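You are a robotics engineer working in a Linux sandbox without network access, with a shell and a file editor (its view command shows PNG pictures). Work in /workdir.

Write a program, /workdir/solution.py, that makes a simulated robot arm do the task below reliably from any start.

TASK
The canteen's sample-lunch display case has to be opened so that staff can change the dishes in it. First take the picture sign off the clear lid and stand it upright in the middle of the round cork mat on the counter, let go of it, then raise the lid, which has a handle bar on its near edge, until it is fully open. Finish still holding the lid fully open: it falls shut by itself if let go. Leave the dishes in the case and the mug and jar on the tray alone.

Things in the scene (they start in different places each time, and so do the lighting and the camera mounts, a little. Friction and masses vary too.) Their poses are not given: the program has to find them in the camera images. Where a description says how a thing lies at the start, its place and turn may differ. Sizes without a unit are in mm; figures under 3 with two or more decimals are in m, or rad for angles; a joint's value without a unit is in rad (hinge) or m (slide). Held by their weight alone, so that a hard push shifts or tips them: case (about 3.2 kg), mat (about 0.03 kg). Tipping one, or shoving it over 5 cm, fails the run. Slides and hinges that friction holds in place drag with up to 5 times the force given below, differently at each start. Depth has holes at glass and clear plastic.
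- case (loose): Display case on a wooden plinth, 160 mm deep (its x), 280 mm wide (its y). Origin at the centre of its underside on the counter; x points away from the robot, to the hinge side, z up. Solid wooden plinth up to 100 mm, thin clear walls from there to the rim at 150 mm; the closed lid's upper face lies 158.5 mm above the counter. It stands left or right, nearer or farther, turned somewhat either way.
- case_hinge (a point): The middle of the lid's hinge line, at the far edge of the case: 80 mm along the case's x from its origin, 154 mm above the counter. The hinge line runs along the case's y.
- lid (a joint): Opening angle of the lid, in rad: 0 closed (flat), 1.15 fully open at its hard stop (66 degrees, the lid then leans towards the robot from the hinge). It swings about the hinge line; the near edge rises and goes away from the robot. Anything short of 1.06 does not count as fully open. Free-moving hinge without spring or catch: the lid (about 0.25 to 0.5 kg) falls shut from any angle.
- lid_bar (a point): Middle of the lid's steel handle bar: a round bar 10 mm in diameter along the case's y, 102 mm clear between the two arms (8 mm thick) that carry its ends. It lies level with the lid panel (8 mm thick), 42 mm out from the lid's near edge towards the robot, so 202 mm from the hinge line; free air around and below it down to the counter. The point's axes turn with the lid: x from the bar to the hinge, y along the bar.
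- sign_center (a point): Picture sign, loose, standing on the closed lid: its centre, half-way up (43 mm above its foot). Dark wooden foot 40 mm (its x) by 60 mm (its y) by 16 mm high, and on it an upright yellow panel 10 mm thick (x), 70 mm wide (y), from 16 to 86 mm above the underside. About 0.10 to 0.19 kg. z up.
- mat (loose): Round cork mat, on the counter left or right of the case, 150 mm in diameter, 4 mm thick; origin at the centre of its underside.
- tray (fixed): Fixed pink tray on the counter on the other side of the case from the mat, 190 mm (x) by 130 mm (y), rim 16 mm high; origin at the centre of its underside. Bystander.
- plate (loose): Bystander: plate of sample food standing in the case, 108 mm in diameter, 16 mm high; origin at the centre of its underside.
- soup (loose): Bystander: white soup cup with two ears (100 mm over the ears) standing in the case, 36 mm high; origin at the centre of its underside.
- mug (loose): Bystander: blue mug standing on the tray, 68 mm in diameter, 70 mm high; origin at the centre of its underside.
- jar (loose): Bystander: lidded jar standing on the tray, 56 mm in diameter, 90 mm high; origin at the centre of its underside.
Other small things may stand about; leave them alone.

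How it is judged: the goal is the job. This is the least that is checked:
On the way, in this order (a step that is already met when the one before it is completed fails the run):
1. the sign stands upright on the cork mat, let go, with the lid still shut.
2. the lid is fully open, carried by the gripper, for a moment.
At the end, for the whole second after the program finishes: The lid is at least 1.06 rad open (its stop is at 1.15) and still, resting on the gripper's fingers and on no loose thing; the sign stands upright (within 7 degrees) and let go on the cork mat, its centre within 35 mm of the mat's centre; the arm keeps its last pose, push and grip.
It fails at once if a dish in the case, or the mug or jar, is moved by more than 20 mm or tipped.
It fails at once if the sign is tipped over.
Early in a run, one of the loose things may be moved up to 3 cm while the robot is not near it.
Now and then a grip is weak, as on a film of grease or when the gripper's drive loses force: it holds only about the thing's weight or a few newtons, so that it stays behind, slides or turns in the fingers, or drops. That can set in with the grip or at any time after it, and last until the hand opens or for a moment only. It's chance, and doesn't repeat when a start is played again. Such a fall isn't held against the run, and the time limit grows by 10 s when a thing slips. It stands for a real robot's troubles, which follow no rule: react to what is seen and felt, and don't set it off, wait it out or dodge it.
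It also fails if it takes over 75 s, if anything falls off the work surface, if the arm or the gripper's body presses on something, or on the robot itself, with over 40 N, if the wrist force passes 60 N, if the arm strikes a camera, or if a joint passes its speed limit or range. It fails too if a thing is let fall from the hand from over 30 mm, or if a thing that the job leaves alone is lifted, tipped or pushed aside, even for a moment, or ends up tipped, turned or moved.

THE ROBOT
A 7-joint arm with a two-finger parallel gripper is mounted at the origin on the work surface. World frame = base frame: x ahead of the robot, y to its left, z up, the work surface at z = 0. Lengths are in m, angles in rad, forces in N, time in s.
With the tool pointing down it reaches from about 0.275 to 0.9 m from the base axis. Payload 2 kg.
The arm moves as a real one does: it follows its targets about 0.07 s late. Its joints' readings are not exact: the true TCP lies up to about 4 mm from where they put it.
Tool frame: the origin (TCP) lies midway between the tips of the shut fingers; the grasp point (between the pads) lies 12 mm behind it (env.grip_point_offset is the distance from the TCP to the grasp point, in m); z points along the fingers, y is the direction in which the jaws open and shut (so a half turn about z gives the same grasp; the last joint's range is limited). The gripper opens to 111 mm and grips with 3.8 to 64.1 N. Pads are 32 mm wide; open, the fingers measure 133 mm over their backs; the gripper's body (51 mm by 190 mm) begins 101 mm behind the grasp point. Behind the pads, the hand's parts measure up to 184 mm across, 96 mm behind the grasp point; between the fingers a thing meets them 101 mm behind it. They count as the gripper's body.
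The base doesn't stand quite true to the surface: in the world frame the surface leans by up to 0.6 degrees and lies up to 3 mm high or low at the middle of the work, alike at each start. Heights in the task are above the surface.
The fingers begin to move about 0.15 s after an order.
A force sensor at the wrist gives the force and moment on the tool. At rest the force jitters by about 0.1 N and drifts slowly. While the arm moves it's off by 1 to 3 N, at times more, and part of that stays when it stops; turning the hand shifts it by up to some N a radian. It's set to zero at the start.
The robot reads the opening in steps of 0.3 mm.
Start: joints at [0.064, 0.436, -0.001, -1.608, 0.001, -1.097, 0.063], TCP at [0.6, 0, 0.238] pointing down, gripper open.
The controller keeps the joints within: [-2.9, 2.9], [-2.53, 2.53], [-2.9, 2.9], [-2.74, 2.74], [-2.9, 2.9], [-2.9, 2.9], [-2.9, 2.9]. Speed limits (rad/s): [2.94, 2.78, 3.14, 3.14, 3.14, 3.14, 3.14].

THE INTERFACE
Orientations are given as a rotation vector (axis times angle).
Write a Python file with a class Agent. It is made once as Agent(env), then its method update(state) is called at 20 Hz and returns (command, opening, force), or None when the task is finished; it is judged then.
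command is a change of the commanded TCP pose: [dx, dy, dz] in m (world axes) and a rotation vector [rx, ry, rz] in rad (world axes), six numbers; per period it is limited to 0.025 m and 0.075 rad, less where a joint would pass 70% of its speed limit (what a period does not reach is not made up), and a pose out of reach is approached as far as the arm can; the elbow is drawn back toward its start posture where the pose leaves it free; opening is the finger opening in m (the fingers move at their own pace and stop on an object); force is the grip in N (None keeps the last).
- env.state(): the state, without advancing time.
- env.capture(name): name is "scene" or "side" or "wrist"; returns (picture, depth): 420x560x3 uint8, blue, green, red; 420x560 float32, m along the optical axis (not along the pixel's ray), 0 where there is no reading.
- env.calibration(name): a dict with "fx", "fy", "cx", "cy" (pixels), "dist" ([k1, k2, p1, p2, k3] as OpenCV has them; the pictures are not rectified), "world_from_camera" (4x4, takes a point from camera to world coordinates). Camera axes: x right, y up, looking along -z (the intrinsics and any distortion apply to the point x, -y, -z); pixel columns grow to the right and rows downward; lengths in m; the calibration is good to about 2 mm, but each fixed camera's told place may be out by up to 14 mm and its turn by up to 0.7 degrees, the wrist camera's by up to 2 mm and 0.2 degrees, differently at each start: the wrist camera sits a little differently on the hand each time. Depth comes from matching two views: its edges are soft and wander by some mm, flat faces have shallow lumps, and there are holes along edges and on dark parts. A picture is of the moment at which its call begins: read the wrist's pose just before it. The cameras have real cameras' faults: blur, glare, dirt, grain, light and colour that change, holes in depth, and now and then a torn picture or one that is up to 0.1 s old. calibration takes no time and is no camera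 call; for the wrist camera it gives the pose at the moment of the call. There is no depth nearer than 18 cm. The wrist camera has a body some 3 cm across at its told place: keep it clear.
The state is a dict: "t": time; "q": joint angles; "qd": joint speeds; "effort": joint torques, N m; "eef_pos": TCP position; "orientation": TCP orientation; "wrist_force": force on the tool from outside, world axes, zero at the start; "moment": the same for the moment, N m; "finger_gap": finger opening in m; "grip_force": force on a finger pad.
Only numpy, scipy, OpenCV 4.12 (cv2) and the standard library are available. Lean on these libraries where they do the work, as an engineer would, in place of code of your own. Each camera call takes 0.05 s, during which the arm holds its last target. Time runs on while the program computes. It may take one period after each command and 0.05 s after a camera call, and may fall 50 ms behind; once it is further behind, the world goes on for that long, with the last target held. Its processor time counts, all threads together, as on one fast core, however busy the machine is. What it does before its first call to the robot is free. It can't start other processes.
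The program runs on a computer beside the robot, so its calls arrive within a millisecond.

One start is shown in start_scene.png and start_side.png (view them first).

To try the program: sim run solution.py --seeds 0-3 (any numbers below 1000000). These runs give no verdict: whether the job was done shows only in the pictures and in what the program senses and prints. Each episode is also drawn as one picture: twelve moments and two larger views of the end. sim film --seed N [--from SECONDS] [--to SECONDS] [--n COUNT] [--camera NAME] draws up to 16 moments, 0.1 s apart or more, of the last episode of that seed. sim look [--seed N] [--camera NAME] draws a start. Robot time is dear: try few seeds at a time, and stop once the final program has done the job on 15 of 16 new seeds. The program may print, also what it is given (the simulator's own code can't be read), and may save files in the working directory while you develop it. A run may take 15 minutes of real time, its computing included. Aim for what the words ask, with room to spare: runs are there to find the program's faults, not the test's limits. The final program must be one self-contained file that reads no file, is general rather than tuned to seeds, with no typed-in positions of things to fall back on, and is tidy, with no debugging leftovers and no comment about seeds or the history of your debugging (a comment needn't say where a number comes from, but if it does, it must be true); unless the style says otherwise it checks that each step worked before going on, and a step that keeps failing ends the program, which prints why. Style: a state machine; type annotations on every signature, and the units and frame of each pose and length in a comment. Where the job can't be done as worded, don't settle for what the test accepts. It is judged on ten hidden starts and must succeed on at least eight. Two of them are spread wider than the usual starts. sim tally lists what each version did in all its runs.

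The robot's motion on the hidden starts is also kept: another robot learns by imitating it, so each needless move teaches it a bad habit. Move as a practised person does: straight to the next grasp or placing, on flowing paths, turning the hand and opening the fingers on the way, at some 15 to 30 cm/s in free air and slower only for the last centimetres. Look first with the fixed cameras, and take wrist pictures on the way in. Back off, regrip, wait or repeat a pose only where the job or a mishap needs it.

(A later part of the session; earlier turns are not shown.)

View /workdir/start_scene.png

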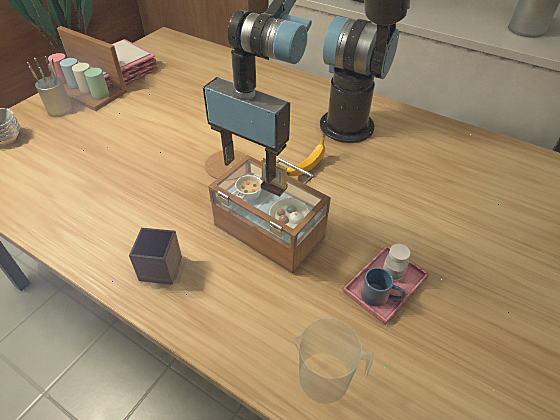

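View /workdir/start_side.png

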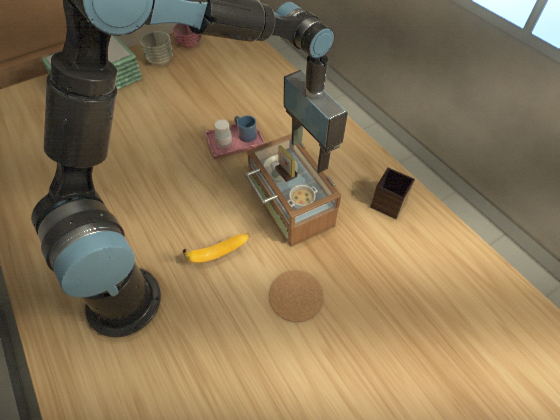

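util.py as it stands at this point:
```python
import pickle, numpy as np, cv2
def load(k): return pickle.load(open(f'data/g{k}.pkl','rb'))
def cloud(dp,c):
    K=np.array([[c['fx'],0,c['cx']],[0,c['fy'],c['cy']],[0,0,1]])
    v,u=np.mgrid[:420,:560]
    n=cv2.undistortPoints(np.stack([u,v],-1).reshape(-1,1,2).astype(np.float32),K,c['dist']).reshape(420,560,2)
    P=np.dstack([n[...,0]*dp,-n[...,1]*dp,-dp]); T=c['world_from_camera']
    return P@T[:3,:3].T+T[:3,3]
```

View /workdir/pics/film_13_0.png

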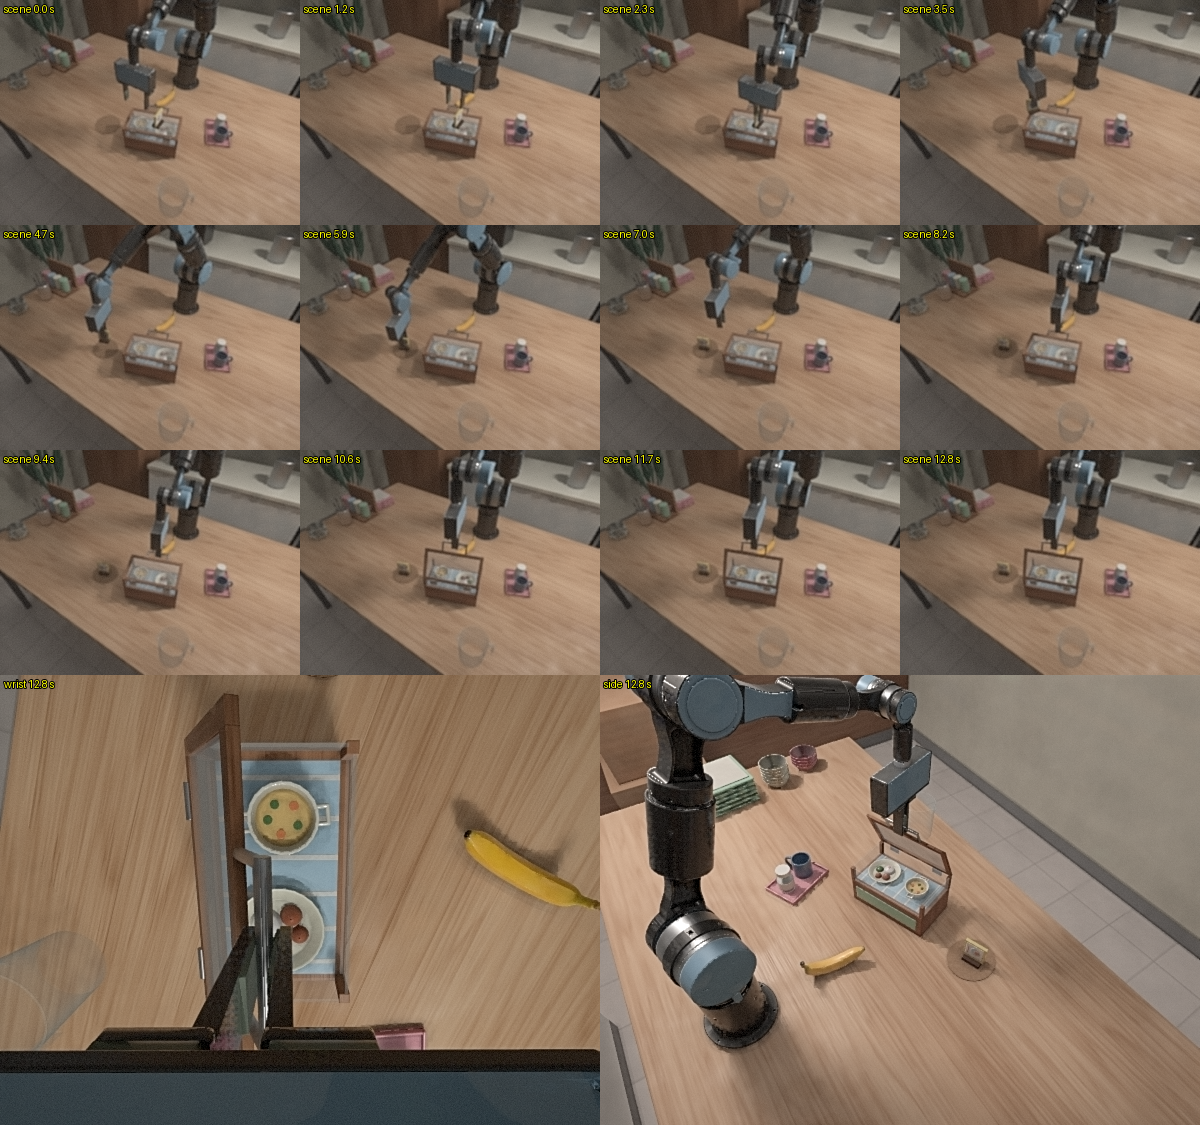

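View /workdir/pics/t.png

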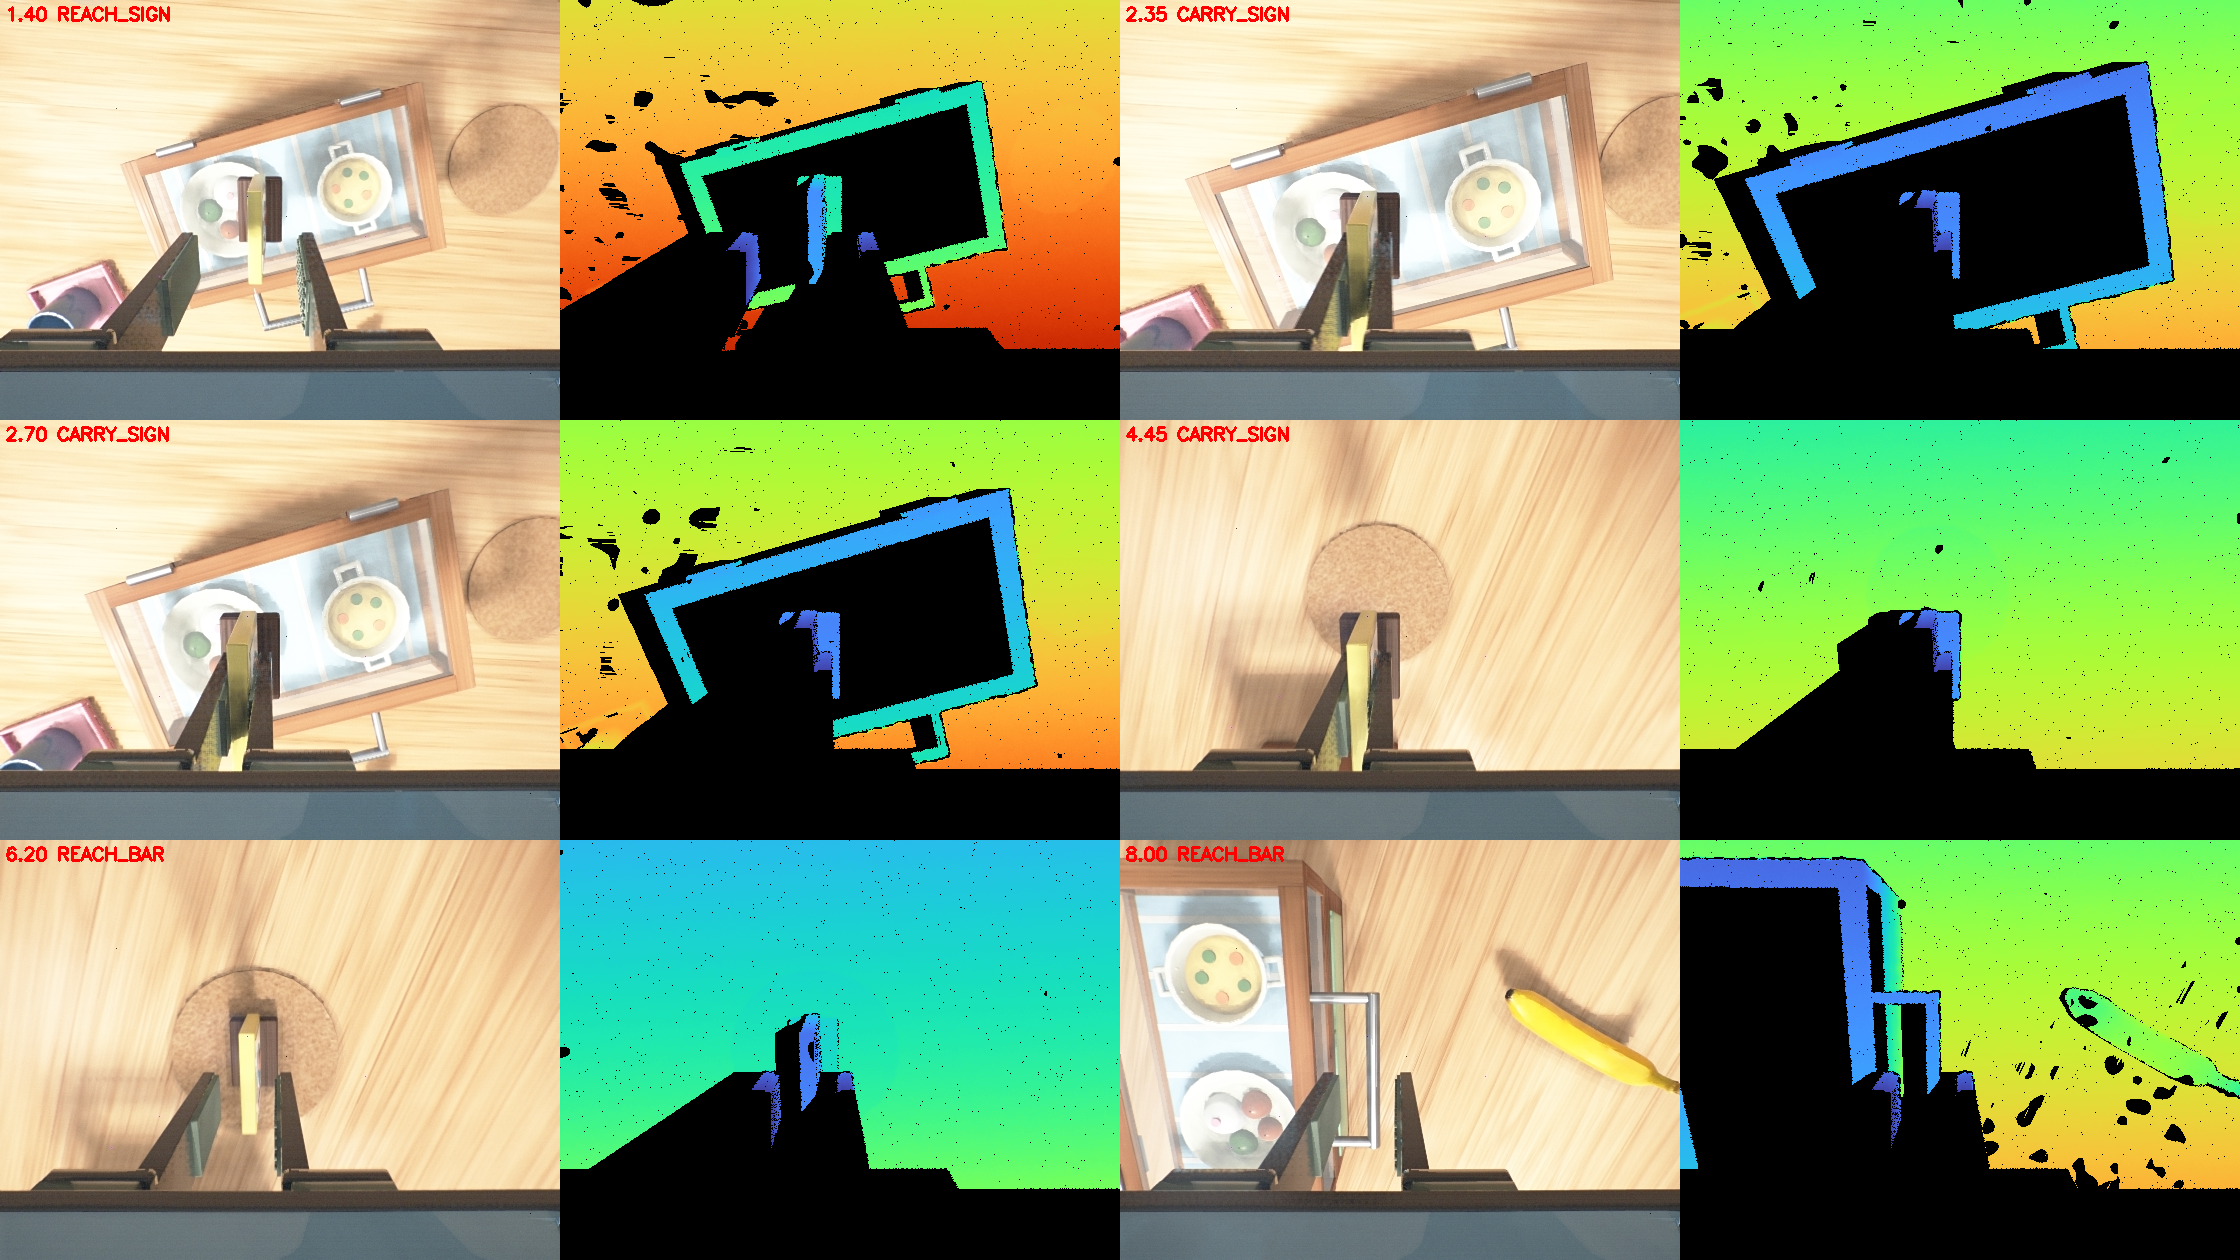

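```bash
cd /workdir; cat > v3.py <<'E'
from util import *
from scipy.spatial.transform import Rotation as R
L=pickle.load(open('data/r0.pkl','rb'))
items=[(p['dp'],p['cal'],p['st']) for p in L['pics'] if p['name']=='wrist']
items=[items[i] for i in (0,2,4,6)]+[(load(k)['wrist'][1],load(k)['wrist'][2],load(k)['state']) for k in (5,9)]
rows=[]
for dp,c,st in items:
    P=cloud(dp,c)[dp>0]; T=R.from_rotvec(st['orientation']).inv().apply(P-st['eef_pos'])
    T=T[(np.abs(T)<.075).all(1)]; row=[]
    for a,b in ((1,2),(0,2),(1,0)):
        I=np.zeros((600,600,3),np.uint8)
        for g in range(20,600,40): I[g]=40; I[:,g]=40
        I[300]=90; I[:,300]=90
        I[(T[:,b]*4000+300).astype(int),(T[:,a]*4000+300).astype(int)]=255; row.append(cv2.dilate(I,np.ones((2,2)))[150:500])
    rows.append(np.hstack(row))
cv2.imwrite('pics/t.png',np.vstack(rows))
E
python3 v3.py
```

View /workdir/pics/t.png

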